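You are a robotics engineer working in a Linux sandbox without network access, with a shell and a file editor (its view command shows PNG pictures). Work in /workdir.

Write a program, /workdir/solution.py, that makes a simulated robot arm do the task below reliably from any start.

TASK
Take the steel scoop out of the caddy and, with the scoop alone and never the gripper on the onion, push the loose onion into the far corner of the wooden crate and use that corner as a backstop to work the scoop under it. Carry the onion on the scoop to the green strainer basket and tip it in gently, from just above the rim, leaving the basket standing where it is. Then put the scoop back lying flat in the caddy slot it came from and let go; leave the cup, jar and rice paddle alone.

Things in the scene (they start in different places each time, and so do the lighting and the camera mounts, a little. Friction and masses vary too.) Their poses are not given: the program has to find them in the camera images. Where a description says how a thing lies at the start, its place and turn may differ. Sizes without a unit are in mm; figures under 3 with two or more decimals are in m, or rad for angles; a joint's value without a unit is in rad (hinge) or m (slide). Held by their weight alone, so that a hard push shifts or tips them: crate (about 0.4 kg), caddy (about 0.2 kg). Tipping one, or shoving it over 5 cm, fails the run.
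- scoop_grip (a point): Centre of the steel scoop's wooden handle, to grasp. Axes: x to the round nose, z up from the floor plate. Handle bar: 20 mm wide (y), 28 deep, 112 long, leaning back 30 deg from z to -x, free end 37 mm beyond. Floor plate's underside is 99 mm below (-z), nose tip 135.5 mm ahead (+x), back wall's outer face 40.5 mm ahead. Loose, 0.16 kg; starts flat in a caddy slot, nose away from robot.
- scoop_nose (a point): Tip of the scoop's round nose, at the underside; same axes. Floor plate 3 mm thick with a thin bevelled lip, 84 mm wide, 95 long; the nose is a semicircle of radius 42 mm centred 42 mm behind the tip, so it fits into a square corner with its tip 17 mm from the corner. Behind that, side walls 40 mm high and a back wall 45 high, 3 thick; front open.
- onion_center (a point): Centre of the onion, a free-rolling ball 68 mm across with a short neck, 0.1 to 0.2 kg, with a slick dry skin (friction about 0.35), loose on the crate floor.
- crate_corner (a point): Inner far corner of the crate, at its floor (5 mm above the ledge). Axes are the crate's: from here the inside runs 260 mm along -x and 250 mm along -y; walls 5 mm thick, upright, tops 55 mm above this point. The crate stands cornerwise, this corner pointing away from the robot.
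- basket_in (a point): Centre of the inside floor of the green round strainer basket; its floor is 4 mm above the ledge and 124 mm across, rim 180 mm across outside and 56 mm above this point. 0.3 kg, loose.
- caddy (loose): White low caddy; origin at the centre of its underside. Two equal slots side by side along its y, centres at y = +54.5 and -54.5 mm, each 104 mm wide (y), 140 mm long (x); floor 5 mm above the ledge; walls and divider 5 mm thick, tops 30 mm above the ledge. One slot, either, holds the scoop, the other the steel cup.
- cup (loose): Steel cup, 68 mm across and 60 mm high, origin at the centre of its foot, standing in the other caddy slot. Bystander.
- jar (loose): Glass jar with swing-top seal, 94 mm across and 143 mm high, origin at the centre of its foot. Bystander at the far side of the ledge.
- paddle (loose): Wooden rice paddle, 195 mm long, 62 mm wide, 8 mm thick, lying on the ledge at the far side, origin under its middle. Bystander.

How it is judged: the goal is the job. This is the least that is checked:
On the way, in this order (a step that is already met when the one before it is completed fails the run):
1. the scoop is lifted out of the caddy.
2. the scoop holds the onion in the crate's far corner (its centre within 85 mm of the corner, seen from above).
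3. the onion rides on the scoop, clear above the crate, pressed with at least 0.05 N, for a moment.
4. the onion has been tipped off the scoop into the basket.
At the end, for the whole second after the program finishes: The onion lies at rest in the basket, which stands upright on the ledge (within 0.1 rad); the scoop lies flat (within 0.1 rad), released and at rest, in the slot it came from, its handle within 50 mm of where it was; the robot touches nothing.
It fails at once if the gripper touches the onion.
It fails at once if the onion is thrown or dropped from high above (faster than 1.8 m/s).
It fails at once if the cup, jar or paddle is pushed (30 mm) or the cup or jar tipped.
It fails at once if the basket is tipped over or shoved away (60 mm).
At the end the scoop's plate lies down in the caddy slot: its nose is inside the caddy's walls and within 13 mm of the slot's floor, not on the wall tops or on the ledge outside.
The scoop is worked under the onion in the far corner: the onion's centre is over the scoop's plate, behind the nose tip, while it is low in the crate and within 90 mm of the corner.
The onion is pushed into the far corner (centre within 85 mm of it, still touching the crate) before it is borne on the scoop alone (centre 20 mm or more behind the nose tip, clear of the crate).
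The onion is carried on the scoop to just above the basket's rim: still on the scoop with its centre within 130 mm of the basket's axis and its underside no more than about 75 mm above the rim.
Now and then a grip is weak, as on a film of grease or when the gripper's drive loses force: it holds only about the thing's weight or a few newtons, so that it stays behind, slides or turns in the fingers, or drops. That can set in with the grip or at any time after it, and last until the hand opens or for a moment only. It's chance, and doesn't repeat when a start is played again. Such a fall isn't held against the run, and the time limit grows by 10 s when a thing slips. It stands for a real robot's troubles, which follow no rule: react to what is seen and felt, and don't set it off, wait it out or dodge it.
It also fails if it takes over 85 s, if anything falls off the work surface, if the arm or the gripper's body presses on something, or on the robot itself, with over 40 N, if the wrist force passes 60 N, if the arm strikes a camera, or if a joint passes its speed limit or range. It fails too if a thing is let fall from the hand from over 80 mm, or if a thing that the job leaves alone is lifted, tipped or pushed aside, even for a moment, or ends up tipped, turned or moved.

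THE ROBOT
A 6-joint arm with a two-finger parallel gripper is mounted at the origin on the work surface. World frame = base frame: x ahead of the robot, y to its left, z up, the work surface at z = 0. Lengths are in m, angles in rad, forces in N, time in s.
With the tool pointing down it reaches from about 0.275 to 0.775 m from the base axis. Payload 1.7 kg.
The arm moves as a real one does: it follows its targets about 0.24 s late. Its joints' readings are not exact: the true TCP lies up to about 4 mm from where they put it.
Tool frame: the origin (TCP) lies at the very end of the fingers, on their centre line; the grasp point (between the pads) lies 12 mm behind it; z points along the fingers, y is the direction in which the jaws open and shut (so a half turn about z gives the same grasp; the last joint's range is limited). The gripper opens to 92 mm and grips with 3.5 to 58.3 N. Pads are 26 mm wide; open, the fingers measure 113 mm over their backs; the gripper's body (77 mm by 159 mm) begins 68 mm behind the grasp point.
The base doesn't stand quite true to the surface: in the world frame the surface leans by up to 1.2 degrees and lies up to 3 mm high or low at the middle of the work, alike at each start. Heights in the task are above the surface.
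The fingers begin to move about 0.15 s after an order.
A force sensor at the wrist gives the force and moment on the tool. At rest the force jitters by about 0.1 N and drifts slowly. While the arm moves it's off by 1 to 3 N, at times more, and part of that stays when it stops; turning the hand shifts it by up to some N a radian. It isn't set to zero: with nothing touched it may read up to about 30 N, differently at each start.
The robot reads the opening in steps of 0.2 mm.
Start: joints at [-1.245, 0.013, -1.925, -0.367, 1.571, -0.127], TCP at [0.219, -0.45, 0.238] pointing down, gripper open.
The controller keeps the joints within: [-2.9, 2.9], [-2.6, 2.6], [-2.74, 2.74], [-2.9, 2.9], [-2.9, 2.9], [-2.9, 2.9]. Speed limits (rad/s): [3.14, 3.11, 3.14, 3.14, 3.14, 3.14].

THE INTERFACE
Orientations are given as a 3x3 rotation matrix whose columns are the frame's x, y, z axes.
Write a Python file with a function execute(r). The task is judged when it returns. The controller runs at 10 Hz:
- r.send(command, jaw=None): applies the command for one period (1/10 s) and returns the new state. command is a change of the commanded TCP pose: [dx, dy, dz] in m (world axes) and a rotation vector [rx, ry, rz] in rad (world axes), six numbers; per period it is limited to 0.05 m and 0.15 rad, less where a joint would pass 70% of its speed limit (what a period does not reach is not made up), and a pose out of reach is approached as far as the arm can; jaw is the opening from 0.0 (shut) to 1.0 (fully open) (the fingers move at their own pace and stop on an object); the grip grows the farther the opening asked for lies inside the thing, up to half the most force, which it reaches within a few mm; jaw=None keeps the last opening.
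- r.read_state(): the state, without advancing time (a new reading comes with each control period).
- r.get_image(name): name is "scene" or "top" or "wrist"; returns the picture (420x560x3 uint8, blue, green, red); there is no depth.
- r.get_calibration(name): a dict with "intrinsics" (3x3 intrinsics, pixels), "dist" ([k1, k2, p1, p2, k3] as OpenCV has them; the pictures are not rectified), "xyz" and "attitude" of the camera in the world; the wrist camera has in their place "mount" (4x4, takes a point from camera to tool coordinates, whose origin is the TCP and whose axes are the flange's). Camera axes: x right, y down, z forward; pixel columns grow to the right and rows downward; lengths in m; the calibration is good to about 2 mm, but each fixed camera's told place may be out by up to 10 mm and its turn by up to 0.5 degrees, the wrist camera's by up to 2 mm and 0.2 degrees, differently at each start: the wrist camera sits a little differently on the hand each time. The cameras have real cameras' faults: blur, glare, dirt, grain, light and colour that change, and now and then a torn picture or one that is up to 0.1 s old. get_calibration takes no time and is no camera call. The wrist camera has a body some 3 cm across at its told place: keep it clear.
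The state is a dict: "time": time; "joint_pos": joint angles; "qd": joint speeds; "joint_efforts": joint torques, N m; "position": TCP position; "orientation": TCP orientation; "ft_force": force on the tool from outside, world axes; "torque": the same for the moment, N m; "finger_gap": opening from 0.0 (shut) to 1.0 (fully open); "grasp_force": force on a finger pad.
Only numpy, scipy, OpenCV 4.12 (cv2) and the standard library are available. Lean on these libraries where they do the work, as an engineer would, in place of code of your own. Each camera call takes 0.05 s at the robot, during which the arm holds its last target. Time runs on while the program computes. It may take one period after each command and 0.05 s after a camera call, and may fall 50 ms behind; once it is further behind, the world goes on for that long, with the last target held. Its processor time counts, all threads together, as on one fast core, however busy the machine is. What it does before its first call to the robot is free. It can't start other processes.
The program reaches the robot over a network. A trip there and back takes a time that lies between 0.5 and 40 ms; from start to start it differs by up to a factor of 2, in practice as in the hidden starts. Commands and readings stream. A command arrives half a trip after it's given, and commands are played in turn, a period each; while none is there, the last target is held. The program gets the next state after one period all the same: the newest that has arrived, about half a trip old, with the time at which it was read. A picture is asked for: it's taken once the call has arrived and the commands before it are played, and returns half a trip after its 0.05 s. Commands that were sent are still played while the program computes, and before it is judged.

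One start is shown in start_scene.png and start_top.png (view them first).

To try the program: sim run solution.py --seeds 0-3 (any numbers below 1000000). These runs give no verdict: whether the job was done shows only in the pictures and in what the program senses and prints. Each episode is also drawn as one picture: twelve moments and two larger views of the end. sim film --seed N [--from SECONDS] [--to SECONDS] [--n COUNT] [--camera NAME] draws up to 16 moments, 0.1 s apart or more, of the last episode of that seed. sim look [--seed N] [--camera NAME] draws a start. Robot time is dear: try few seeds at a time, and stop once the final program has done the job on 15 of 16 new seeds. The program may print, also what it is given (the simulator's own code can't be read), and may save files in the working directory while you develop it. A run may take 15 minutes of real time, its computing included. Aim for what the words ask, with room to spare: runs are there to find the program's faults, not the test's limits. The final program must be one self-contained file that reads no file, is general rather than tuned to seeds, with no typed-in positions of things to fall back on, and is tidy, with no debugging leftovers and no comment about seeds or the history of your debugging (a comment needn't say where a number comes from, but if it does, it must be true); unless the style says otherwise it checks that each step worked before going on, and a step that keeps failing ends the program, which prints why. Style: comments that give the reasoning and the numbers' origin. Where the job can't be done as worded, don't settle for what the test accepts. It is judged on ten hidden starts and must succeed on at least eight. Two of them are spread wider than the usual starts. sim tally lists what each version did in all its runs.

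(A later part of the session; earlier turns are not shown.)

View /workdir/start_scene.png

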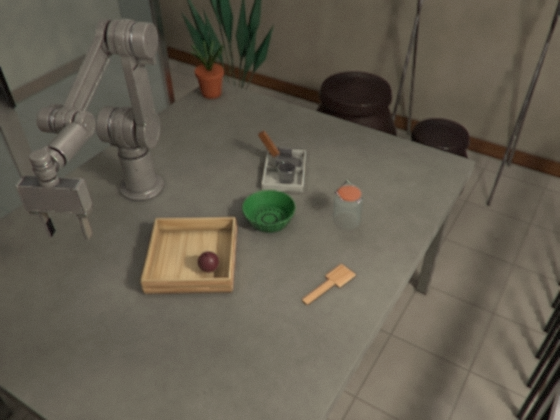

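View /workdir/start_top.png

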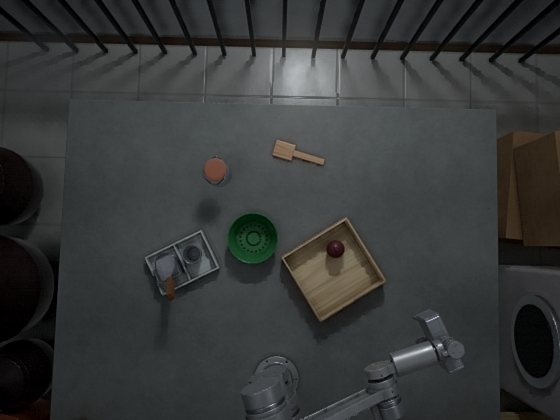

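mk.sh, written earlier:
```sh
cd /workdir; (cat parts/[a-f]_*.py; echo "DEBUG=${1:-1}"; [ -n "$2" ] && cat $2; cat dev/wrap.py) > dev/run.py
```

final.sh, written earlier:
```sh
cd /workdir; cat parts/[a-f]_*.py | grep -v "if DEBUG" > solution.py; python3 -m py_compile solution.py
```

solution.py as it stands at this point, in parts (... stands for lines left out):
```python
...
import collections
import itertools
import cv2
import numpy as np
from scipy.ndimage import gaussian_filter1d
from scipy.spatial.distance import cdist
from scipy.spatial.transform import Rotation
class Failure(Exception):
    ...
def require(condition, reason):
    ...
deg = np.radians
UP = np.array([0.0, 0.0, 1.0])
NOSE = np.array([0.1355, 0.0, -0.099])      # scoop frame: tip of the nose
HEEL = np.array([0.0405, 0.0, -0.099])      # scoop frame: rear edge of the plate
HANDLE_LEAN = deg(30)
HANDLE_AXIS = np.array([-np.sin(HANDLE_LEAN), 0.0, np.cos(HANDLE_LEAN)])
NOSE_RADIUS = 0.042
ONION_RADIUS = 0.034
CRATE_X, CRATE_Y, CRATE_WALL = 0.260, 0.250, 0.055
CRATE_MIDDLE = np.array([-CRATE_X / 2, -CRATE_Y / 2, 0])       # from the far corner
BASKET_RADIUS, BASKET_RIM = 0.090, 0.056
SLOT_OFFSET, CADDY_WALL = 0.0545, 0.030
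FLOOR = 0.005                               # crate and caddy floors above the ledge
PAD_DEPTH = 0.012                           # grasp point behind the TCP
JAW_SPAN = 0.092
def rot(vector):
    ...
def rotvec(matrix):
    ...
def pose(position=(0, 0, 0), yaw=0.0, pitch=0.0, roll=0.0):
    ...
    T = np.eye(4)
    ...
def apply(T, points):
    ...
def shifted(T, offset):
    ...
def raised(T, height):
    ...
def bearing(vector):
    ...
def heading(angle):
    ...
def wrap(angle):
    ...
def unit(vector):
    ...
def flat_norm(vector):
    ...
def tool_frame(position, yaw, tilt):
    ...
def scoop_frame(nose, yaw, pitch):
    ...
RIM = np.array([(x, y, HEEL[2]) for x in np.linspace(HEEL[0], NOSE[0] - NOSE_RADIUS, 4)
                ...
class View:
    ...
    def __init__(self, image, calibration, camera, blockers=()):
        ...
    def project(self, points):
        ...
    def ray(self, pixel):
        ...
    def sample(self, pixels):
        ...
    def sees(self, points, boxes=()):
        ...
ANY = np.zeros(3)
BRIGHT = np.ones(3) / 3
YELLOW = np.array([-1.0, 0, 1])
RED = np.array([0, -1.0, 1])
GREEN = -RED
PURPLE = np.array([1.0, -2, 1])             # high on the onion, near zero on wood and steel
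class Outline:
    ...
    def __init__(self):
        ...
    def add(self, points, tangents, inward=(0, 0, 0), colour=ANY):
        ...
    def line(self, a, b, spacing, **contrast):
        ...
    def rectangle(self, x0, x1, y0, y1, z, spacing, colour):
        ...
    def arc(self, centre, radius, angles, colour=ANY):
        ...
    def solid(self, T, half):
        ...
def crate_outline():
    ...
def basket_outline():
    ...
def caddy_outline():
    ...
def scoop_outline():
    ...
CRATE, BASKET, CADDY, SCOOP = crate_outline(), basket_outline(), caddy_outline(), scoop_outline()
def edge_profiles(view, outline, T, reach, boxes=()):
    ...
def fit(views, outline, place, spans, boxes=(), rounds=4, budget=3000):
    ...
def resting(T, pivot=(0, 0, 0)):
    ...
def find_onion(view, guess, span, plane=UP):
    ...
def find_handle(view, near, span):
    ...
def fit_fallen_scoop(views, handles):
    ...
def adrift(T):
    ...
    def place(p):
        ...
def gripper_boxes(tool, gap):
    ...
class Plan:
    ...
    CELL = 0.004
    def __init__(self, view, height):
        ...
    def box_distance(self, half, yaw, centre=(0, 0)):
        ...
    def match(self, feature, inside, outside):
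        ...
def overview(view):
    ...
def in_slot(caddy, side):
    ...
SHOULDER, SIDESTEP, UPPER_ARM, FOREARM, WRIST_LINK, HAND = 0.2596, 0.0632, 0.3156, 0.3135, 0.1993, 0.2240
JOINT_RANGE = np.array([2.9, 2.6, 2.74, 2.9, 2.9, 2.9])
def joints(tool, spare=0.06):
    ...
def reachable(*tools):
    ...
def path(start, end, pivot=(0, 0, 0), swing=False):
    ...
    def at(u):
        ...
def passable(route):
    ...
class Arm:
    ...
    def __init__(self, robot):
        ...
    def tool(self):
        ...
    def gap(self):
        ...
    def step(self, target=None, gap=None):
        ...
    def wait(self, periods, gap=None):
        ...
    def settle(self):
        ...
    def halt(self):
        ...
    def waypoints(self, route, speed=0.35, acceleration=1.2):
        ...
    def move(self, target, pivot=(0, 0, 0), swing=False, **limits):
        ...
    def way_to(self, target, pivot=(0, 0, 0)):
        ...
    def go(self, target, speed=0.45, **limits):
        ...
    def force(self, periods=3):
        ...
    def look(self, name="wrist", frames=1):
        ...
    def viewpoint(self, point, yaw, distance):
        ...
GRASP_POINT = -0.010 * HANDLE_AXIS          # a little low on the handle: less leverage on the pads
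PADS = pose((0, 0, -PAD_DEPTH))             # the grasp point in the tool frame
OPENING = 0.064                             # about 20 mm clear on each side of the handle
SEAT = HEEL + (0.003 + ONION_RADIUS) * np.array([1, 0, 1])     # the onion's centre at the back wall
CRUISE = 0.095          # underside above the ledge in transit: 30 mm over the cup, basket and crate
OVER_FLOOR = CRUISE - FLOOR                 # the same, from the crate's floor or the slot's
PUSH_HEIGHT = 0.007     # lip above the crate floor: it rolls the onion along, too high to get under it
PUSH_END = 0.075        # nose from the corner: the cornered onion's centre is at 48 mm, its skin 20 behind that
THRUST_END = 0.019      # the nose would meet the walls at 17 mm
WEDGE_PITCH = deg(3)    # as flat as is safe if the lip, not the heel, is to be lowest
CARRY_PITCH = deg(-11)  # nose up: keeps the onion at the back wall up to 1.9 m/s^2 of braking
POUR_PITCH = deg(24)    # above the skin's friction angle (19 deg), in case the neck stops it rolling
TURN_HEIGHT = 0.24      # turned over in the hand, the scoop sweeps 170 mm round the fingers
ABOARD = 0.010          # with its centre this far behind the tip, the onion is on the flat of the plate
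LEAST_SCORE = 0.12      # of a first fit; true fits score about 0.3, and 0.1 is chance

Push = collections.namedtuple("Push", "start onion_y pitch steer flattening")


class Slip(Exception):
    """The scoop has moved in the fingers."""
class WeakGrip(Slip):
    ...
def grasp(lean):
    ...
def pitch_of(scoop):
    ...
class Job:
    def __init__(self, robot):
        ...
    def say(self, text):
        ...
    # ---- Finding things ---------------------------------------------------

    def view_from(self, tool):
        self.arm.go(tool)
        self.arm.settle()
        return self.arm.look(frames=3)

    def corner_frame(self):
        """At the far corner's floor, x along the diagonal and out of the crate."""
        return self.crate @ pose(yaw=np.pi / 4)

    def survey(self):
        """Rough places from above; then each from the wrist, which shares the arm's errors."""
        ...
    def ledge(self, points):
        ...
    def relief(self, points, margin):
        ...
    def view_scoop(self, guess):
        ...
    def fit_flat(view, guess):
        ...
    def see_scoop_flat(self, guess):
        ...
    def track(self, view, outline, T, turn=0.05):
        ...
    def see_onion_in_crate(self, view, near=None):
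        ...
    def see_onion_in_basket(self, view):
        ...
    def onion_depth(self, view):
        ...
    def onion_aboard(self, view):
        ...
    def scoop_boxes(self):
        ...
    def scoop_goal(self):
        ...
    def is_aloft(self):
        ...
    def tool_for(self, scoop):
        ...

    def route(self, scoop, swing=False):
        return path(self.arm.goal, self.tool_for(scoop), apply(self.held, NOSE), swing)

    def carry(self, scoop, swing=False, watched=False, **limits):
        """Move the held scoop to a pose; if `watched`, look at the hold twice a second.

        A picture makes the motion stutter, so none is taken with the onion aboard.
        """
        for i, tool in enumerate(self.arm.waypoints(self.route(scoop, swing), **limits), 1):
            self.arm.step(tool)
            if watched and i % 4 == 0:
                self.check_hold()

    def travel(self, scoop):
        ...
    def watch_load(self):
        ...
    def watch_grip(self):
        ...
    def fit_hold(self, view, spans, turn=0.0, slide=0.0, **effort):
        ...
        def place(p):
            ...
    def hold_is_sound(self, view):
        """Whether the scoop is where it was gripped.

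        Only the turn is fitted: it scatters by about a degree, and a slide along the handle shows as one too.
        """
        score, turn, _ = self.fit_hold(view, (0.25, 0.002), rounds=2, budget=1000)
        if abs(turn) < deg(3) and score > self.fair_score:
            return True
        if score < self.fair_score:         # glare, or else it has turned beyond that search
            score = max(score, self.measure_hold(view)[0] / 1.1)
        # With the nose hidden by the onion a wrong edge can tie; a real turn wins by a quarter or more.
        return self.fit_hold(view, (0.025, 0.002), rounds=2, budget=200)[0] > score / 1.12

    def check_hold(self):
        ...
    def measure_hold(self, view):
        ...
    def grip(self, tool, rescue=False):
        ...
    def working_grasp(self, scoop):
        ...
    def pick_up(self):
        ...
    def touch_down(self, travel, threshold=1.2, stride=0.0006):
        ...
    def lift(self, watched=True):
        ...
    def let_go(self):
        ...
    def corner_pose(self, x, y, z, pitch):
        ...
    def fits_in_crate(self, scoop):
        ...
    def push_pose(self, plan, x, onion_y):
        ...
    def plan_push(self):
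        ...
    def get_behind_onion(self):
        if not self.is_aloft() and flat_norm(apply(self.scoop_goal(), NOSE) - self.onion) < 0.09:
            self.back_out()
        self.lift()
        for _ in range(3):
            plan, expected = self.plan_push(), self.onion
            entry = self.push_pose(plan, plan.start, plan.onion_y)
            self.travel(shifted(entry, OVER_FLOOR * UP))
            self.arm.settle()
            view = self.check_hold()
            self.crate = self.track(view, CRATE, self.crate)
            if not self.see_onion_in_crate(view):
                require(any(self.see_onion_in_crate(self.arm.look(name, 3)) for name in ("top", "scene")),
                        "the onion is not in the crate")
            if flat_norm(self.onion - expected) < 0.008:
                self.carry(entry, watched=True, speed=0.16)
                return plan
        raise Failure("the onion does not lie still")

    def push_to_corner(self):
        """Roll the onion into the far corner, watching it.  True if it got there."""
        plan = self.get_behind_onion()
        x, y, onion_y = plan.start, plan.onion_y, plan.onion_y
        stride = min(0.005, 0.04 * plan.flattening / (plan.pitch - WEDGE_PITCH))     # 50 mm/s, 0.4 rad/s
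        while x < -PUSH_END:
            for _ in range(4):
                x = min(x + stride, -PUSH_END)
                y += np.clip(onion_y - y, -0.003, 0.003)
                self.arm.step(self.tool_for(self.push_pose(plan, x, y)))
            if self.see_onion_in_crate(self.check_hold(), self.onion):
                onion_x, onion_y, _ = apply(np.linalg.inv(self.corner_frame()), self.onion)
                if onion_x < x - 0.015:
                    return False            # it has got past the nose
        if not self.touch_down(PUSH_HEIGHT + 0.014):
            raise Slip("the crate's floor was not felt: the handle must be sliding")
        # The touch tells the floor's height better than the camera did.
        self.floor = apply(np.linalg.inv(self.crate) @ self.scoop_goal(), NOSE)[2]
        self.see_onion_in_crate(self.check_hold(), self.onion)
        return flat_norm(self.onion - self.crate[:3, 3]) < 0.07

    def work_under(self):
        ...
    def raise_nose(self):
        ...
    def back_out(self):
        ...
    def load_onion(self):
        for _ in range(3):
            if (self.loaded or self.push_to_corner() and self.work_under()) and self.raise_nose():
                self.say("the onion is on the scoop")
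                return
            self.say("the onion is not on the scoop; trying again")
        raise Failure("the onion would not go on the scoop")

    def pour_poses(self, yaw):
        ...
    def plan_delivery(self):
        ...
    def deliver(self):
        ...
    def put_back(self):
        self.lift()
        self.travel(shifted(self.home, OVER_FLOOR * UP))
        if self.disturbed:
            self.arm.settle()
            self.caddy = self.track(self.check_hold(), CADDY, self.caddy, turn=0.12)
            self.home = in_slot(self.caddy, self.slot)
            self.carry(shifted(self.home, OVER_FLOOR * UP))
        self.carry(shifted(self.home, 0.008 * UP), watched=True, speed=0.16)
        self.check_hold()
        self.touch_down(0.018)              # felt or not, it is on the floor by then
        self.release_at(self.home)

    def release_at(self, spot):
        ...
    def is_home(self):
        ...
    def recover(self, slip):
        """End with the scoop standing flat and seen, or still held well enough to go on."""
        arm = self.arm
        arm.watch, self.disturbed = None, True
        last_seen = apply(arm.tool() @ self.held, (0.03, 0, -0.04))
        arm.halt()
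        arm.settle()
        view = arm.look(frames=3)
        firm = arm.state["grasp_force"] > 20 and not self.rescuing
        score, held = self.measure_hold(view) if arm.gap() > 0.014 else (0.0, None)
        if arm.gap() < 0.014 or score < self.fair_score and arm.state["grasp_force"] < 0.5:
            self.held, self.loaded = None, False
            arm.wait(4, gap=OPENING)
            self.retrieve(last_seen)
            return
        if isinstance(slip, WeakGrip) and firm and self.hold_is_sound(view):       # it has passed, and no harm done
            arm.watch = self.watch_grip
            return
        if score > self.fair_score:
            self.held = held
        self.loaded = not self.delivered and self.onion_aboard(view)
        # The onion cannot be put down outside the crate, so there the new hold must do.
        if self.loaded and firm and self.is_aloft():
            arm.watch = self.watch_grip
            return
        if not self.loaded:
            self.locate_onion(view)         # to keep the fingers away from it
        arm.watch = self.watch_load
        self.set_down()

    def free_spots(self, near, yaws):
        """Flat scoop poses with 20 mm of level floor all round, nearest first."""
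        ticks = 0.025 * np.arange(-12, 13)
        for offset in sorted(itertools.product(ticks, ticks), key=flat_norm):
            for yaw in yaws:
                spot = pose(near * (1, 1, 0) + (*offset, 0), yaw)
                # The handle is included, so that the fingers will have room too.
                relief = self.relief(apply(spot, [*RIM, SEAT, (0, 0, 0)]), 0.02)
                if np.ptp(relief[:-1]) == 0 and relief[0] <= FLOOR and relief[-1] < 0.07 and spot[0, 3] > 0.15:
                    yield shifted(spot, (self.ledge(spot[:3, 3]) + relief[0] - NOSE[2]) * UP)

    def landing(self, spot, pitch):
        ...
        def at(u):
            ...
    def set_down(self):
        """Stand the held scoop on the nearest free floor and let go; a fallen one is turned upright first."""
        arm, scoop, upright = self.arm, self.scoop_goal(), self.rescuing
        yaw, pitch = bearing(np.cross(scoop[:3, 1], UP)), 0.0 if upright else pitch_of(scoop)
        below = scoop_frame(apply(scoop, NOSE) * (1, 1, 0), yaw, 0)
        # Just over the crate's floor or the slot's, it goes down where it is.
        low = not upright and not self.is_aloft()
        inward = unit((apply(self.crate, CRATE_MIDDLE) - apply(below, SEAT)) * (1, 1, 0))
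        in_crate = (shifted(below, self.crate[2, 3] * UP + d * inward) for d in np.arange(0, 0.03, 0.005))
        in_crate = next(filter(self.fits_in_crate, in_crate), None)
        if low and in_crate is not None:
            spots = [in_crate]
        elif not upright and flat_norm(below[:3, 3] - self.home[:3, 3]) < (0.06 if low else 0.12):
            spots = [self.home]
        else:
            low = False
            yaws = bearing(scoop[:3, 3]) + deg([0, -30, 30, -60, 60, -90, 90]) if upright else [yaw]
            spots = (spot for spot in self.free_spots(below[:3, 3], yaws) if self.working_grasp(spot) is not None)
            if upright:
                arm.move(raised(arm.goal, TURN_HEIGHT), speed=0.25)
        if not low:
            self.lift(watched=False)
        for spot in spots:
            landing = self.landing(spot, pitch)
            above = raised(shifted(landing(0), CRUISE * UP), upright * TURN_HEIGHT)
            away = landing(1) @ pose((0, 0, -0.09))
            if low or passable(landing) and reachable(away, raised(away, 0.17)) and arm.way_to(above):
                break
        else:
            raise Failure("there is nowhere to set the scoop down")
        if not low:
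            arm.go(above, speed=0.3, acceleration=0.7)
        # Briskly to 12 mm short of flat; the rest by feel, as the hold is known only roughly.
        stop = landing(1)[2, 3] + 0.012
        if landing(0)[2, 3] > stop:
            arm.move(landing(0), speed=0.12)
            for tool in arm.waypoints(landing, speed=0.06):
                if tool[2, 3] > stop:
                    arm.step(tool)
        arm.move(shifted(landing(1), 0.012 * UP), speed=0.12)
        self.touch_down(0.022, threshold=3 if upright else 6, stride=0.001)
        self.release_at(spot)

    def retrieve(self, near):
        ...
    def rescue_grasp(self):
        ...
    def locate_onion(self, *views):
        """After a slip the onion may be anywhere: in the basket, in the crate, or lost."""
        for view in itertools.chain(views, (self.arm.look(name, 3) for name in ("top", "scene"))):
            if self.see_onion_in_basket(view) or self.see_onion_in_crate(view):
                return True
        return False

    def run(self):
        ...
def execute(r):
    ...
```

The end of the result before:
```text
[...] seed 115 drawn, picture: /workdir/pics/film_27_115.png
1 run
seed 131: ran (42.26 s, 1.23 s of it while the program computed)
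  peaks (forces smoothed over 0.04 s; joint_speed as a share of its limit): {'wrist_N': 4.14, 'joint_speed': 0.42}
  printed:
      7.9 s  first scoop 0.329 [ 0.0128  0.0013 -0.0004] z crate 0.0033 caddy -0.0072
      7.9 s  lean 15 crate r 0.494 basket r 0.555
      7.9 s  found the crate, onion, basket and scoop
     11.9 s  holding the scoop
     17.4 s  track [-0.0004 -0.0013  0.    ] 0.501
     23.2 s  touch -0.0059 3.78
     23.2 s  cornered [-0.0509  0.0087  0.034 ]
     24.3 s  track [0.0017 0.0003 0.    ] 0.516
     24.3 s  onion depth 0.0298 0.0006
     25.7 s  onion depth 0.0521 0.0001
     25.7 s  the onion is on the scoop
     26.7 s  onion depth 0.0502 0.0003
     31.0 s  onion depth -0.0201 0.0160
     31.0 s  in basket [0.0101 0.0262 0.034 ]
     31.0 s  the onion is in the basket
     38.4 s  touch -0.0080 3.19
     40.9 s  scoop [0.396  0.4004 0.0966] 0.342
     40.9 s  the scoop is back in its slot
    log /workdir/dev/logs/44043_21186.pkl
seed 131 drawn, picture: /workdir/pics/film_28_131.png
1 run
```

```bash
cd /workdir; cat > dev/hookA.py <<'E'
_sv=Job.survey
def _s(self): _sv(self); self.lean=0.0
Job.survey=_s
_wu=Job.work_under
def _w(self):
    self.floor+=0.003; self.arm.step(shifted(self.arm.goal,.003*UP)); self.arm.wait(3); return _wu(self)
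Job.work_under=_w
E
cat > dev/hookB.py <<'E'
_wu=Job.work_under;_n=[0]
def _w(self):
    r=_wu(self);_n[0]+=1
    if _n[0]==1: self.loaded=False; return False
    return r
Job.work_under=_w
E
sh dev/mk.sh 1 dev/hookA.py; sim run dev/run.py --seeds 130; sh dev/mk.sh 1 dev/hookB.py; sim run dev/run.py --seeds 167; sim film --seed 131 --from 29 --to 42.2 --n 16 --camera top
```

```text
seed 130: ran (54.18 s, 1.97 s of it while the program computed)
  peaks (forces smoothed over 0.04 s; joint_speed as a share of its limit): {'wrist_N': 3.78, 'joint_speed': 0.37}
  printed:
      7.8 s  first scoop 0.340 [ 0.0102 -0.0017 -0.0011] z crate 0.0029 caddy -0.0078
      7.8 s  lean 15 crate r 0.445 basket r 0.598
      7.8 s  found the crate, onion, basket and scoop
     11.8 s  holding the scoop
     16.2 s  track [-0.0002 -0.0002  0.    ] 0.498
     22.7 s  touch -0.0098 3.69
     22.7 s  cornered [-0.1051 -0.0088  0.034 ]
     22.7 s  the onion is not on the scoop; trying again
     26.5 s  track [-0.0002  0.      0.    ] 0.499
     28.4 s  track [ 0.0008 -0.0004  0.    ] 0.517
     32.2 s  touch -0.0042 0.60
     33.9 s  touch -0.0112 3.71
     33.9 s  cornered [-0.0421  0.007   0.034 ]
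     35.3 s  track [0.0131 0.0027 0.    ] 0.530
     35.3 s  onion depth 0.0166 0.0038
     36.6 s  onion depth 0.0532 -0.0060
     36.6 s  the onion is on the scoop
     37.7 s  onion depth 0.0533 -0.0068
     41.2 s  in basket None
     41.7 s  in basket None
     42.2 s  in basket None
     42.6 s  in basket None
     43.1 s  in basket None
     43.9 s  in basket None
     44.3 s  in basket None
     44.6 s  in basket [0.0203 0.0155 0.034 ]
     44.6 s  the onion is in the basket
     50.1 s  touch -0.0058 4.20
     52.7 s  scoop [0.3729 0.184  0.0952] 0.346
     52.7 s  the scoop is back in its slot
    log /workdir/dev/logs/45040_21257.pkl
seed 130 drawn, picture: /workdir/pics/film_29_130.png
1 run
seed 167: ran (50.78 s, 1.49 s of it while the program computed)
  peaks (forces smoothed over 0.04 s; joint_speed as a share of its limit): {'wrist_N': 3.63, 'joint_speed': 0.39}
  printed:
      7.8 s  first scoop 0.354 [ 0.0104  0.0005 -0.0012] z crate 0.0055 caddy -0.0063
      7.8 s  lean 15 crate r 0.434 basket r 0.609
      7.8 s  found the crate, onion, basket and scoop
     11.6 s  holding the scoop
     16.8 s  track [ 0.0006 -0.001   0.    ] 0.472
     23.1 s  touch -0.0093 4.29
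     23.2 s  cornered [-0.0456  0.0016  0.034 ]
     24.2 s  track [0.002  0.0007 0.    ] 0.603
     24.2 s  onion depth 0.0280 0.0006
     24.2 s  the onion is not on the scoop; trying again
     28.1 s  track [-0.0003 -0.0013  0.    ] 0.508
     32.9 s  touch -0.0095 3.92
     32.9 s  cornered [-0.045   0.0017  0.034 ]
     33.9 s  track [0.0014 0.0011 0.    ] 0.590
     33.9 s  onion depth 0.0281 0.0010
     35.4 s  onion depth 0.0505 0.0003
     35.4 s  the onion is on the scoop
     36.4 s  onion depth 0.0504 0.0005
     40.6 s  onion depth -0.0258 0.0088
     40.6 s  in basket [0.0245 0.0155 0.034 ]
     40.6 s  the onion is in the basket
     46.9 s  touch -0.0087 3.17
     49.4 s  scoop [0.4787 0.3071 0.0974] 0.345
     49.4 s  the scoop is back in its slot
    log /workdir/dev/logs/47399_21299.pkl
seed 167 drawn, picture: /workdir/pics/film_30_167.png
1 run
picture: /workdir/pics/part_3_131.png
```

```bash
cd /workdir; python3 - <<'E'
p='parts/f_job.py'; s=open(p).read()
def rep(a,b):
    global s
    assert a in s,a
    s=s.replace(a,b)
rep('''                require(any(self.see_onion_in_crate(self.arm.look(name, 3)) for name in ("top", "scene")),
                        "the onion is not in the crate")''','''                require(any(map(self.see_onion_in_crate, self.fixed_views())), "the onion is not in the crate")''')
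rep('''itertools.chain(views, (self.arm.look(name, 3) for name in ("top", "scene")))''','''itertools.chain(views, self.fixed_views())''')
rep('''    def corner_frame(self):''','''    def fixed_views(self):
        """For what the wrist camera cannot see; they place things only to about 2 cm."""
        return (self.arm.look(name, 3) for name in ("top", "scene"))

    def corner_frame(self):''')
rep('''        self.see_onion_in_crate(self.check_hold(), self.onion)
        if DEBUG: self.say(f"cornered''','''        seen = any(map(self.see_onion_in_crate, itertools.chain([self.check_hold()], self.fixed_views())))
        if DEBUG: self.say(f"cornered''')
rep("return flat_norm(self.onion - self.crate[:3, 3]) < 0.07","return seen and flat_norm(self.onion - self.crate[:3, 3]) < PUSH_END")
rep("self.carry(shifted(self.home, 0.008 * UP), watched=True, speed=0.16)","self.carry(shifted(self.home, 0.008 * UP), watched=True, speed=0.16)")
rep('''        if score < self.fair_score:         # glare, or else it has turned beyond that search
''','''        if score < self.fair_score:
            # Glare, or else it has turned beyond that search.  The wide one has more freedom, so is discounted.
''')
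rep("A picture makes the motion stutter, so none is taken with the onion aboard.","A picture makes the motion stutter, so moves with the onion aboard are not watched.")
rep("true fits score about 0.3, and 0.1 is chance","true fits scored 0.24 to 0.6, a fit to nothing 0.1")
rep('''        if arm.gap() < 0.014 or score < self.fair_score and arm.state["grasp_force"] < 0.5:''','''        if held is None or (score < self.fair_score and arm.state["grasp_force"] < 0.5):''')
rep('''        if isinstance(slip, WeakGrip) and firm and self.hold_is_sound(view):       # it has passed, and no harm done
            arm.watch = self.watch_grip
''','''        if isinstance(slip, WeakGrip) and firm and self.hold_is_sound(view):
            arm.watch = self.watch_grip     # the grip is firm again and the scoop has not moved
''')
rep("(self.loaded or self.push_to_corner() and self.work_under())","(self.loaded or (self.push_to_corner() and self.work_under()))")
rep("if low or passable(landing) and reachable(away, raised(away, 0.17)) and arm.way_to(above):","if low or (passable(landing) and reachable(away, raised(away, 0.17)) and arm.way_to(above)):")
rep(" and relief[-1] < 0.07 and spot[0, 3] > 0.15:"," and relief[-1] < 0.07:")
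open(p,'w').write(s)
E
sh dev/final.sh; sed -n '1,/^# The job/p' solution.py; awk 'length>120{print FILENAME": "FNR}' solution.py; wc -l solution.py
```

View /workdir/pics/part_3_131.png

```text
"""Scoop the onion out of the crate, tip it into the basket, and put the scoop back.

1. The top camera gives rough places; the wrist camera then fits each thing's known outline.
2. The scoop rolls the onion into the crate's far corner, is lowered until it feels the
   floor, and slides under the onion in one brisk stroke.
3. It rocks back, carries the onion nose-up, and tips it out from just above the basket's rim.
4. It is lowered into its slot by feel, released, and looked at.

The hold is watched throughout.  A scoop that has shifted in the fingers is set down and
gripped afresh; one that has dropped is found again, and stood up if it has fallen over.
"""
import collections
import itertools

import cv2
import numpy as np
from scipy.ndimage import gaussian_filter1d
from scipy.spatial.distance import cdist
from scipy.spatial.transform import Rotation


class Failure(Exception):
    """A step that cannot be done."""


def require(condition, reason):
    if not condition:
        raise Failure(reason)


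# --------------------------------------------------------------------------
# Geometry.  Poses are 4x4 matrices; sizes are the task description's.
# --------------------------------------------------------------------------
deg = np.radians
UP = np.array([0.0, 0.0, 1.0])

NOSE = np.array([0.1355, 0.0, -0.099])      # scoop frame: tip of the nose
HEEL = np.array([0.0405, 0.0, -0.099])      # scoop frame: rear edge of the plate
HANDLE_LEAN = deg(30)
HANDLE_AXIS = np.array([-np.sin(HANDLE_LEAN), 0.0, np.cos(HANDLE_LEAN)])
NOSE_RADIUS = 0.042
ONION_RADIUS = 0.034
CRATE_X, CRATE_Y, CRATE_WALL = 0.260, 0.250, 0.055
CRATE_MIDDLE = np.array([-CRATE_X / 2, -CRATE_Y / 2, 0])       # from the far corner
BASKET_RADIUS, BASKET_RIM = 0.090, 0.056
SLOT_OFFSET, CADDY_WALL = 0.0545, 0.030
FLOOR = 0.005                               # crate and caddy floors above the ledge
PAD_DEPTH = 0.012                           # grasp point behind the TCP
JAW_SPAN = 0.092


def rot(vector):
    return cv2.Rodrigues(np.asarray(vector, float))[0]


def rotvec(matrix):
    return Rotation.from_matrix(matrix).as_rotvec()


def pose(position=(0, 0, 0), yaw=0.0, pitch=0.0, roll=0.0):
    """Positive pitch turns the x axis (the scoop's nose) downwards."""
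    T = np.eye(4)
    T[:3, :3] = rot([0, 0, yaw]) @ rot([0, pitch, 0]) @ rot([roll, 0, 0])
    T[:3, 3] = position
    return T


def apply(T, points):
    return np.asarray(points) @ T[:3, :3].T + T[:3, 3]


def shifted(T, offset):
    return pose(offset) @ T


def raised(T, height):
    """The pose lifted to a height, if it is not above that already."""
    return shifted(T, max(height - T[2, 3], 0) * UP)


def bearing(vector):
    return np.arctan2(vector[1], vector[0])


def heading(angle):
    return np.array([np.cos(angle), np.sin(angle), 0.0])


def wrap(angle):
    return (angle + np.pi) % (2 * np.pi) - np.pi


def unit(vector):
    return vector / np.linalg.norm(vector)


def flat_norm(vector):
    return np.hypot(vector[0], vector[1])


def tool_frame(position, yaw, tilt):
    """Tool with its camera side towards `yaw`, fingers leaning `tilt` that way."""
    return pose(position, yaw, -tilt, np.pi)


def scoop_frame(nose, yaw, pitch):
    """Pose of the scoop with its nose tip at a given point."""
    return pose(nose, yaw, pitch) @ pose(-NOSE)


# Points round the plate's underside, for clearance checks.
RIM = np.array([(x, y, HEEL[2]) for x in np.linspace(HEEL[0], NOSE[0] - NOSE_RADIUS, 4)
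                for y in (-NOSE_RADIUS, NOSE_RADIUS)] + [HEEL]
               + [NOSE + NOSE_RADIUS * (heading(a) - (1, 0, 0)) for a in deg([-60, -30, 0, 30, 60])])


# --------------------------------------------------------------------------
# Vision: camera model and the fitting of known outlines to a picture.
# --------------------------------------------------------------------------
class View:
    """A picture, the camera that took it, and the boxes that block its sight."""

    def __init__(self, image, calibration, camera, blockers=()):
        self.K, self.dist = np.asarray(calibration["intrinsics"]), np.asarray(calibration["dist"])
        self.camera, self.blockers = camera, list(blockers)
        self.eye = camera[:3, 3]
        smooth = cv2.GaussianBlur(image.astype(np.float32), (0, 0), 0.7)
        # Glare lays a veil over the picture; the darkest things in it show how thick.
        darkest, middle = np.percentile(smooth[::4, ::4].mean(-1), (0.5, 50))
        veil = 0.7 * darkest
        # In the logarithm, exposure and the light's colour are mere offsets,
        # which drop out of every contrast.  The added term tames dark noise.
        self.channels = cv2.log(np.maximum(smooth - float(veil), 0) + float(0.15 * (middle - veil) + 1))
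        self.neutral = np.percentile(self.channels[::8, ::8] @ PURPLE, 75)     # grey's purpleness

    def project(self, points):
        local = (points - self.eye) @ self.camera[:3, :3]
        xy = local[..., :2] / np.maximum(local[..., 2:], 1e-3)
        r2 = np.minimum((xy ** 2).sum(-1, keepdims=True), 2.0)
        xy = xy * (1 + r2 * (self.dist[0] + r2 * self.dist[1]))
        return xy * np.diag(self.K)[:2] + self.K[:2, 2]

    def ray(self, pixel):
        xy = cv2.undistortPoints(np.array([[pixel]], float), self.K, self.dist).ravel()
        return unit(self.camera[:3, :3] @ (*xy, 1))

    def sample(self, pixels):
        return cv2.remap(self.channels, pixels.astype(np.float32), None, cv2.INTER_LINEAR,
                         borderMode=cv2.BORDER_REPLICATE)

    def sees(self, points, boxes=()):
        """Which points are in the picture with no box (pose, half sizes) before them."""
        pixels = self.project(points)
        seen = ((pixels > 3) & (pixels < np.array(self.channels.shape[1::-1]) - 4)).all(-1)
        for T, half in [*self.blockers, *boxes]:
            eye = (self.eye - T[:3, 3]) @ T[:3, :3]
            ray = (points - self.eye) @ T[:3, :3] + 1e-12
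            a, b = (-half - eye) / ray, (half - eye) / ray
            enter, leave = np.minimum(a, b).max(-1), np.maximum(a, b).min(-1)
            seen &= ~((enter < leave) & (enter < 1) & (leave > 0))
        return seen


# Colour axes, as weights on a view's log (blue, green, red).
ANY = np.zeros(3)
BRIGHT = np.ones(3) / 3
YELLOW = np.array([-1.0, 0, 1])
RED = np.array([0, -1.0, 1])
GREEN = -RED
PURPLE = np.array([1.0, -2, 1])             # high on the onion, near zero on wood and steel


class Outline:
    """Points along a thing's edges, each with its tangent and the contrast to expect.

    With a colour axis, that colour is expected to be stronger on the `inward`
    side of the edge.  Without one, any contrast counts.
    """

    def __init__(self):
        self.points, self.tangents, self.inward, self.colours = np.zeros((4, 0, 3))
        self.boxes = []

    def add(self, points, tangents, inward=(0, 0, 0), colour=ANY):
        for name, value in zip(("points", "tangents", "inward", "colours"),
                               (points, tangents, inward, colour)):
            setattr(self, name, np.vstack([getattr(self, name), np.broadcast_to(value, points.shape)]))

    def line(self, a, b, spacing, **contrast):
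        a, b = np.array(a), np.array(b)
        length = np.linalg.norm(b - a)
        n = max(2, round(length / spacing))
        self.add(a + np.outer((np.arange(n) + 0.5) / n, b - a), (b - a) / length, **contrast)

    def rectangle(self, x0, x1, y0, y1, z, spacing, colour):
        for x, side in ((x0, 1), (x1, -1)):
            self.line((x, y0, z), (x, y1, z), spacing, inward=(side, 0, 0), colour=colour)
        for y, side in ((y0, 1), (y1, -1)):
            self.line((x0, y, z), (x1, y, z), spacing, inward=(0, side, 0), colour=colour)

    def arc(self, centre, radius, angles, colour=ANY):
        radial = np.array([heading(a) for a in angles])
        self.add(np.array(centre) + radius * radial, np.cross(UP, radial), -radial, colour)

    def solid(self, T, half):
        """A part that hides edges behind it; shrunk so as not to hide its own."""
        self.boxes.append((T, np.array(half) - 0.0006))


def crate_outline():
    """Both edges of the wall tops, which catch the light, in the frame of the far corner.

    Brightness is used rather than the wood's colour, which burns out in a bright picture.
    """
    outline = Outline()
    for out, colour in ((0.005, 2 * BRIGHT), (0.0, -2 * BRIGHT)):
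        outline.rectangle(-CRATE_X - out, out, -CRATE_Y - out, out, CRATE_WALL, 0.01, colour)
    return outline


def basket_outline():
    outline = Outline()
    outline.arc((0, 0, BASKET_RIM), BASKET_RADIUS, deg(np.arange(0, 360, 4)), GREEN)
    return outline


def caddy_outline():
    """Both edges of each white wall top."""
    outline = Outline()
    outline.rectangle(-0.075, 0.075, -0.1115, 0.1115, CADDY_WALL, 0.008, BRIGHT)
    for y in (SLOT_OFFSET, -SLOT_OFFSET):
        outline.rectangle(-0.070, 0.070, y - 0.052, y + 0.052, CADDY_WALL, 0.008, -BRIGHT)
    return outline


def scoop_outline():
    outline = Outline()
    w, back, front, base = NOSE_RADIUS, HEEL[0], NOSE[0] - NOSE_RADIUS, NOSE[2]
    outline.arc((front, 0, base + 0.001), w, deg(np.arange(-87, 88, 5)))
    outline.solid(pose(((back + front) / 2, 0, base + 0.0015)), ((front - back) / 2, w, 0.0015))
    outline.solid(pose((front, 0, base + 0.0015)), (0.7 * w, 0.7 * w, 0.0015))
    for y in (w, -w):
        corners = [(back, y, base), (front, y, base), (front, y, base + 0.04), (back, y, base + 0.04)]
        for i in range(4):
            outline.line(corners[i - 1], corners[i], 0.005)
        outline.solid(pose(((back + front) / 2, y - 0.0015 * np.sign(y), base + 0.02)),
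                      ((front - back) / 2, 0.0015, 0.02))
    for x, z in ((back, base), (back, base + 0.045), (back + 0.003, base + 0.045)):
        outline.line((x, -w, z), (x, w, z), 0.005)
    outline.solid(pose((back + 0.0015, 0, base + 0.0225)), (0.0015, w, 0.0225))
    handle = pose(pitch=-HANDLE_LEAN)
    ring = [(0.014, 0.010), (0.014, -0.010), (-0.014, -0.010), (-0.014, 0.010)]
    for i in range(4):
        end = apply(handle, (*ring[i], 0.037))
        other = apply(handle, (*ring[i - 1], 0.037))
        outline.line(end, apply(handle, (*ring[i], -0.060)), 0.004,
                     inward=-apply(handle, (*ring[i], 0)), colour=3 * RED)
        outline.line(end, other, 0.002, inward=0.023 * HANDLE_AXIS - (end + other) / 2, colour=3 * RED)
    outline.line(apply(handle, (0.014, -0.01, 0.037)), apply(handle, (0.014, 0.01, 0.037)), 0.002)
    # The handle's foot pokes through the back wall.
    outline.line(apply(handle, (0.0137, -0.009, -0.0747)), apply(handle, (0.0137, 0.009, -0.0747)), 0.001,
                 inward=HANDLE_AXIS, colour=3 * RED)
    outline.solid(handle @ pose((0, 0, -0.019)), (0.014, 0.010, 0.056))
    return outline


CRATE, BASKET, CADDY, SCOOP = crate_outline(), basket_outline(), caddy_outline(), scoop_outline()


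def edge_profiles(view, outline, T, reach, boxes=()):
    """For each visible outline point, how edge-like the picture is along its normal.

    Returns the points (world), their normals (picture) and a table of scores
    at half-pixel steps from -reach to reach.
    """
    points = apply(T, outline.points)
    seen = view.sees(points, [*boxes, *[(T @ B, half) for B, half in outline.boxes]])
    points, colours = points[seen], outline.colours[seen]
    if len(points) < 12:
        return None
    pixels = view.project(points)
    along, inward = (view.project(points + 0.001 * v[seen] @ T[:3, :3].T) - pixels
                     for v in (outline.tangents, outline.inward))
    along /= np.linalg.norm(along, axis=1, keepdims=True) + 1e-9
    normals = along[:, ::-1] * (1, -1)
    normals[(normals * inward).sum(1) < 0] *= -1
    steps = np.arange(-2 * reach - 2, 2 * reach + 3) / 2
    lines = pixels[:, None] + steps[:, None] * normals[:, None]
    # Averaging along the edge suppresses grain and edges that merely cross it.
    values = sum(view.sample(lines + k * along[:, None]) for k in (-2, 0, 2)) / 3
    rise = values[:, 4:] - values[:, :-4]
    signed = np.einsum("nsc,nc->ns", rise, colours)
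    unsigned = np.sqrt((rise @ BRIGHT) ** 2 + (rise @ YELLOW) ** 2)
    contrast = np.where(colours.any(1)[:, None], signed, unsigned)
    # The root keeps a few glaring edges from outvoting many faint ones.
    return points, normals, np.sqrt(np.maximum(contrast, 0) + 0.02) - np.sqrt(0.02)


def fit(views, outline, place, spans, boxes=(), rounds=4, budget=3000):
    """Find the parameters, within +-spans, that lay `place(parameters)` on the pictures' edges.

    Each round scores a whole grid of at most `budget` parameter sets (so it
    cannot be caught by the nearest wrong edge), then centres a finer grid on
    the best.  Returns the pose and its mean edge score.
    """
    spans = np.array(spans, float)
    n, reach = len(spans), 40
    side = min(int(budget ** (1 / n) - 1) // 2, 20)
    grid = (np.indices([2 * side + 1] * n).reshape(n, -1).T / side - 1).astype(np.float32)
    best, score = np.zeros(n), 0.0
    for _ in range(rounds):
        T = place(best)
        nudges = [place(best + 0.01 * step) @ np.linalg.inv(T) for step in np.diag(spans)]
        slopes, tables = [], []
        for view in views:
            found = edge_profiles(view, outline, T, reach, boxes)
            if found is None:
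                return T, 0.0
            points, normals, table = found
            pixels = view.project(points)
            slopes.append([100 * ((view.project(apply(N, points)) - pixels) * normals).sum(1) for N in nudges])
            tables.append(table)
        slopes, table = np.hstack(slopes).astype(np.float32), np.vstack(tables).astype(np.float32)
        # Blur the table to the grid's pitch, so that no edge falls between its nodes.
        pitch = np.sqrt((slopes ** 2).sum(0).mean()) / side
        table = gaussian_filter1d(table, max(0.6 * pitch, 0.5), axis=1)
        columns = np.clip(2 * (grid @ slopes + reach) + 0.5, 0, 4 * reach).astype(int)
        scores = table.ravel()[columns + table.shape[1] * np.arange(len(table))].mean(1)
        best, score = best + spans * grid[scores.argmax()], scores.max()
        spans *= min(1.5 / side, 0.5)
    return place(best), float(score)


def resting(T, pivot=(0, 0, 0)):
    """Parameters (x, y, z, yaw about `pivot`) for a thing standing near pose T."""
    centre = apply(T, pivot)
    return lambda p: pose(centre + p[:3], p[3] if len(p) > 3 else 0.0) @ pose(-centre) @ T


def find_onion(view, guess, span, plane=UP):
    """The onion's centre within `span` of `guess`, in the plane through it; None if not seen."""
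    axes = Rotation.align_vectors([plane], [UP])[0].as_matrix()[:, :2]
    facing = np.eye(4)
    facing[:3, :3] = Rotation.align_vectors([view.eye - guess], [UP])[0].as_matrix()
    # First the place where a disc of the onion's size is most purple against its surround ...
    circle = ONION_RADIUS * np.array([heading(a) for a in deg(np.arange(0, 360, 15))]) @ facing[:3, :3].T
< truncated lines 347-382 >
...narrow[np.hypot(columns - x, rows - y) > span * scale] = 0
    peak = np.unravel_index(cv2.GaussianBlur(narrow, (0, 0), 0.008 * scale).argmax(), narrow.shape)
    require(narrow[peak] > 0.05, "the scoop's handle is not seen")
    labels = cv2.connectedComponents((narrow > 0.55 * narrow[peak]).astype(np.uint8))[1]
    pixels = np.column_stack([columns[labels == labels[peak]], rows[labels == labels[peak]]])
    middle, along = pixels.mean(0), np.linalg.eigh(np.cov(pixels.T))[1][:, 1]
    return [view.ray(middle + k * along) for k in (0, -20, 20)]


def fit_fallen_scoop(views, handles):
    """The scoop in any attitude, from two views and the handle's rays in each.

    The views give the handle's place and line.  That leaves which end is
    which and the turn about the handle, and those are tried in turn.
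    """
    across = [np.eye(3) - np.outer(rays[0], rays[0]) for rays in handles]
    middle = np.linalg.solve(sum(across), sum(A @ view.eye for A, view in zip(across, views)))
    line = unit(np.cross(*(np.cross(rays[1], rays[2]) for rays in handles)))
    trials = []
    for axis in (line, -line):
        aligned = Rotation.align_vectors([axis], [HANDLE_AXIS])[0].as_matrix()
        for spin in deg(np.arange(0, 360, 15)):
            T = pose(middle)
            T[:3, :3] = rot(spin * axis) @ aligned
            T = T @ pose(0.015 * HANDLE_AXIS)
            if apply(T, RIM)[:, 2].min() > -0.05:                          # not deep in the ledge
                trials.append(fit(views, SCOOP, adrift(T), (0.02, 0.12, 0.12), rounds=1, budget=400))
    trials.sort(key=lambda trial: -trial[1])
    fits = [fit(views, SCOOP, adrift(T), (0.008, 0.1, 0.1, 0.15, 0.006, 0.006), rounds=7, budget=800)
            for T, _ in trials[:6]]
    return max(fits, key=lambda f: f[1])


def adrift(T):
    """Parameters for a scoop near pose T: slide along the handle, turns, shifts across it."""
    handle = pose(pitch=-HANDLE_LEAN)

    def place(p):
        along, pitch, roll, spin, x, y = np.pad(p, (0, 6 - len(p)))
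        return T @ handle @ pose((x, y, along), spin, pitch, roll) @ handle.T
    return place


def gripper_boxes(tool, gap):
    """The fingers and the body, as they block the wrist camera's sight."""
    boxes = [(tool @ pose((0, 0, -0.15)), np.array([0.04, 0.09, 0.028]))]
    for side in (1, -1):
        boxes.append((tool @ pose((0, side * (gap / 2 + 0.009), -0.04)), np.array([0.014, 0.008, 0.041])))
    return boxes


# --------------------------------------------------------------------------
# Overview: rough places (to about 2 cm) from the top camera.
# --------------------------------------------------------------------------
class Plan:
    """The top picture resampled on a level grid over everything the arm can reach."""
    CELL = 0.004

    def __init__(self, view, height):
        x, y = np.meshgrid(np.arange(0.1, 0.9, self.CELL), np.arange(-0.75, 0.75, self.CELL), indexing="ij")
        self.points = np.dstack([x, y, np.full_like(x, height)])
        values = view.sample(view.project(self.points))
        self.values = values - np.median(values, axis=(0, 1))      # against the bare ledge
        ticks = self.CELL * np.arange(-55, 56)
        self.offsets = np.dstack(np.meshgrid(ticks, ticks, indexing="ij"))

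    def box_distance(self, half, yaw, centre=(0, 0)):
        """Signed distance of each template cell from a rectangle's border."""
        return (np.abs(self.offsets @ rot(yaw * UP)[:2, :2] - centre) - half).max(-1)

    def match(self, feature, inside, outside):
        """Score and place where `feature` is highest under one mask against the other."""
        kernel = (inside / inside.sum() - outside / outside.sum()).astype(np.float32)
        response = cv2.filter2D(feature.astype(np.float32), -1, kernel, borderType=cv2.BORDER_REPLICATE)
        peak = np.unravel_index(response.argmax(), response.shape)
        return response[peak], self.points[peak] * (1, 1, 0)


def overview(view):
    """Rough poses of the crate (far corner), basket and caddy, the scoop's slot (+1 or -1),
    and points on the other wood-coloured things (the paddle and the jar's seal).

    The least scores accepted are about half of those in dim or glaring pictures.
    """
    plan = Plan(view, CRATE_WALL)
    radius = np.linalg.norm(plan.offsets, axis=-1)
    score, basket = plan.match(np.clip(plan.values @ GREEN, 0, 0.25),
                               radius < BASKET_RADIUS, (radius > BASKET_RADIUS) & (radius < 0.11))
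    require(score > 0.08, "the basket is not in the top picture")

    wood, matches = np.clip(plan.values @ YELLOW, 0, 0.2), []
    for yaw in deg(np.arange(0, 90, 3)):
        d = plan.box_distance(0.132, yaw)
        matches.append((*plan.match(wood, (d < 0) & (d > -0.04), (d > 0.003) & (d < 0.025)), yaw))
    score, centre, yaw = max(matches, key=lambda m: m[0])
    require(score > 0.05, "the crate is not in the top picture")
    # Of the square's four turns, take the one whose diagonal points away from the robot.
    yaw = bearing(centre) - np.pi / 2 + (yaw - bearing(centre)) % (np.pi / 2)
    crate = pose(centre + FLOOR * UP, yaw) @ pose((CRATE_X / 2, CRATE_Y / 2, 0))

    others = plan.points[cv2.GaussianBlur(wood, (0, 0), 2) > 0.15]
    others = others[np.abs(apply(np.linalg.inv(crate), others) - CRATE_MIDDLE)[:, :2].max(1) > 0.17]

    # The caddy is about as grey as the ledge, but its wall tops are thin bright lines.
    plan = Plan(view, CADDY_WALL)
    bright = plan.values @ BRIGHT
    ridges, matches = np.clip(bright - cv2.GaussianBlur(bright, (0, 0), 2), -0.08, 0.08), []
    for yaw in deg(np.arange(-90, 90, 3)):
        d = np.min([abs(plan.box_distance((0.0725, SLOT_OFFSET), yaw, (0, y)))
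                    for y in (SLOT_OFFSET, -SLOT_OFFSET)], axis=0)
        matches.append((*plan.match(ridges, np.exp(-(d / 0.004) ** 2), np.exp(-(d / 0.012) ** 2)), yaw))
    score, centre, yaw = max(matches, key=lambda m: m[0])
    require(score > 0.025, "the caddy is not in the top picture")
    caddy = pose(centre, yaw)

    # The scoop's slot is the one that has a wooden handle above it.
    handle = np.array([[t * HANDLE_AXIS + (0, y, 0) for t in np.linspace(-0.04, 0.035, 8)]
                       for y in np.linspace(-0.01, 0.01, 5)])
    slot = max((1, -1), key=lambda side: (view.sample(view.project(
        apply(in_slot(caddy, side), handle))) @ YELLOW).mean())
    others = others[np.linalg.norm(others - apply(in_slot(caddy, slot), (0, 0, -0.05)), axis=1) > 0.09]
    return crate, pose(basket + 0.004 * UP), caddy, slot, others[::5, :2]


def in_slot(caddy, side):
    """The scoop's pose with its plate in the middle of a slot."""
    return caddy @ pose((-(NOSE[0] + HEEL[0]) / 2, side * SLOT_OFFSET, FLOOR - NOSE[2]))


# --------------------------------------------------------------------------
# The arm.
# --------------------------------------------------------------------------
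# Link lengths, from a least-squares fit of reported TCP poses to joint angles.
SHOULDER, SIDESTEP, UPPER_ARM, FOREARM, WRIST_LINK, HAND = 0.2596, 0.0632, 0.3156, 0.3135, 0.1993, 0.2240
JOINT_RANGE = np.array([2.9, 2.6, 2.74, 2.9, 2.9, 2.9])


def joints(tool, spare=0.06):
    """Joint angles (elbow up, as at the start) for a tool pose; None if out of safe reach.

    Plans keep `spare` radians from the limits, so that the moves between planned poses have room.
    """
    wrist = tool[:3, 3] - HAND * tool[:3, 2]
    if flat_norm(wrist) < 2 * SIDESTEP:
        return None
    q1 = bearing(wrist) - np.arcsin(SIDESTEP / flat_norm(wrist))
    turn = rot(-q1 * UP)
    pitch, roll, spin = Rotation.from_matrix(turn @ tool[:3, :3] * (1, -1, -1)).as_euler("YXZ")
    x, _, z = turn @ wrist - SHOULDER * UP - WRIST_LINK * np.array([np.cos(pitch), 0, -np.sin(pitch)])
    cosine = (x * x + z * z - UPPER_ARM ** 2 - FOREARM ** 2) / (2 * UPPER_ARM * FOREARM)
    # Joint 4's housing must clear the base column (about 35 and 55 mm in radius) and the crate.
    if abs(cosine) > np.cos(0.1 + 2 * spare) or (z < 0 and x < 0.115 + spare * UPPER_ARM) or z + SHOULDER < 0.11:
        return None
    elbow = np.arccos(cosine)
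    q2 = np.arctan2(x, z) - np.arctan2(FOREARM * np.sin(elbow), UPPER_ARM + FOREARM * cosine)
    q = np.array([q1, q2, -elbow, pitch + np.pi / 2 - q2 - elbow, roll + np.pi / 2, -spin])
    return q if (np.abs(q) < JOINT_RANGE - spare).all() else None


def reachable(*tools):
    return all(joints(tool) is not None for tool in tools)


def path(start, end, pivot=(0, 0, 0), swing=False):
    """A function from 0..1 to poses: `pivot` (tool frame) goes straight, the tool turns evenly.

    With `swing` the pivot goes round the base instead, never nearer than the
    nearer end, and drawn in from the far side of the ledge where the tall jar stands.
    """
    a, b = apply(start, pivot), apply(end, pivot)
    turn = rotvec(end[:3, :3] @ start[:3, :3].T)

    def at(u):
        point = a + u * (b - a)
        if swing:
            bow = min(0.3 * flat_norm(b - a), 0.06) * np.sin(np.pi * u)
            radius = max(flat_norm(point) - bow, min(flat_norm(a), flat_norm(b), 0.58))
            point[:2] *= radius / flat_norm(point)
        T = np.eye(4)
        T[:3, :3] = rot(u * turn) @ start[:3, :3]
        T[:3, 3] = point - T[:3, :3] @ pivot
        return T
    return at


def passable(route):
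    """In reach all the way, with no joint having to wrap round."""
    angles = [joints(route(u), spare=0.02) for u in np.linspace(0, 1, 13)[1:]]
    return (reachable(route(1)) and all(q is not None for q in angles)
            and np.abs(np.diff(angles, axis=0)).max() < 0.7)


class Arm:
    """Keeps the commanded pose, moves smoothly, and takes pictures."""

    def __init__(self, robot):
        self.robot = robot
        self.state = robot.read_state()
        self.goal = self.tool()
        self.calibration = {name: robot.get_calibration(name) for name in ("top", "scene", "wrist")}
        self.watch = None                   # called after every period

    def tool(self):
        T = pose(self.state["position"])
        T[:3, :3] = self.state["orientation"]
        return T

    def gap(self):
        return JAW_SPAN * self.state["finger_gap"]

    def step(self, target=None, gap=None):
        target = self.goal if target is None else target
        command = [*(target[:3, 3] - self.goal[:3, 3]), *rotvec(target[:3, :3] @ self.goal[:3, :3].T)]
        self.state = self.robot.send(command, None if gap is None else gap / JAW_SPAN)
        self.goal = target
        if self.watch:
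            self.watch()

    def wait(self, periods, gap=None):
        for _ in range(periods):
            self.step(gap=gap)

    def settle(self):
        """Wait out the arm's lag."""
        for _ in range(8):
            self.step()
            if np.abs(self.state["qd"]).max() < 0.012:
                return

    def halt(self):
        """Stop short: pull the command, which leads the arm, back to where the arm is."""
        watch, self.watch = self.watch, None
        route = path(self.goal, self.tool())
        periods = int(max(np.linalg.norm(route(1)[:3, 3] - self.goal[:3, 3]) / 0.035,
                          np.linalg.norm(rotvec(route(1)[:3, :3] @ self.goal[:3, :3].T)) / 0.1)) + 1
        for i in range(periods):
            self.step(route((i + 1) / periods))
        self.watch = watch

    def waypoints(self, route, speed=0.35, acceleration=1.2):
        """Poses, one per period, along a route with a smooth start and stop."""
        samples = [route(u) for u in np.linspace(0, 1, 13)]
        angles = [joints(T, spare=0.0) for T in samples]
        require(all(q is not None for q in angles[1:]), "a move would leave the arm's safe reach")
        length = 12 * max(np.linalg.norm(b[:3, 3] - a[:3, 3]) for a, b in zip(samples, samples[1:]))
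        turn = np.linalg.norm(rotvec(samples[-1][:3, :3] @ samples[0][:3, :3].T))
        sweep = 12 * np.abs(np.diff([q for q in angles if q is not None], axis=0)).max()
        # A cosine ramp peaks at pi/2 times its mean speed.  1.1 rad/s for the tool and 1.7 for a
        # joint stay under the controller's limits, so no part of a command is ever dropped.
        duration = max(np.pi / 2 * max(length / speed, turn / 1.1, sweep / 1.7),
                       np.pi * np.sqrt(max(length, 0.15 * turn) / (2 * acceleration)))
        n = max(int(np.ceil(10 * duration)), 2)
        return [route(u) for u in (1 - np.cos(np.pi * np.arange(1, n + 1) / n)) / 2]

    def move(self, target, pivot=(0, 0, 0), swing=False, **limits):
        for T in self.waypoints(path(self.goal, target, pivot, swing), **limits):
            self.step(T)

    def way_to(self, target, pivot=(0, 0, 0)):
        """Poses to swing through to `target`: direct, or by a high pose in mid-reach.  Empty if neither."""
        between = bearing(self.goal[:3, 3] + target[:3, 3])
        for way in ([target], [tool_frame(0.45 * heading(between) + 0.28 * UP, between, 0), target]):
            if all(passable(path(a, b, pivot, True)) for a, b in zip([self.goal, *way], way)):
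                return way
        return []

    def go(self, target, speed=0.45, **limits):
        way = self.way_to(target)
        require(way, "a move would leave the arm's safe reach")
        for tool in way:
            self.move(tool, swing=True, speed=speed, **limits)

    def force(self, periods=3):
        """The wrist force, averaged while standing still."""
        readings = []
        for _ in range(periods):
            self.step()
            readings.append(self.state["ft_force"])
        return np.mean(readings, axis=0)

    def look(self, name="wrist", frames=1):
        """A view; the median of three frames drops a torn one and lessens grain."""
        images = [self.robot.get_image(name) for _ in range(frames)]
        image = images[0] if frames == 1 else np.sort(images, axis=0)[frames // 2]
        self.state = self.robot.read_state()
        calibration, tool = self.calibration[name], self.tool()
        if name == "wrist":
            return View(image, calibration, tool @ calibration["mount"], gripper_boxes(tool, self.gap()))
        camera = pose(calibration["xyz"])
        camera[:3, :3] = calibration["attitude"]
        return View(image, calibration, camera)

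    def viewpoint(self, point, yaw, distance):
        """A tool pose from which the wrist camera has `point` in the clear part of its picture."""
        mount = np.asarray(self.calibration["wrist"]["mount"])
        for tilt in deg([17, 10, 25, 0, 35, -10, 45, -20]):
            tool = tool_frame((0, 0, 0), yaw, tilt)
            tool = shifted(tool, point - apply(tool @ mount, distance * np.array([0, -0.08, 1])))
            if self.way_to(tool):
                return tool
        raise Failure("no reachable viewpoint")


# --------------------------------------------------------------------------
# The job.
1441 solution.py
```

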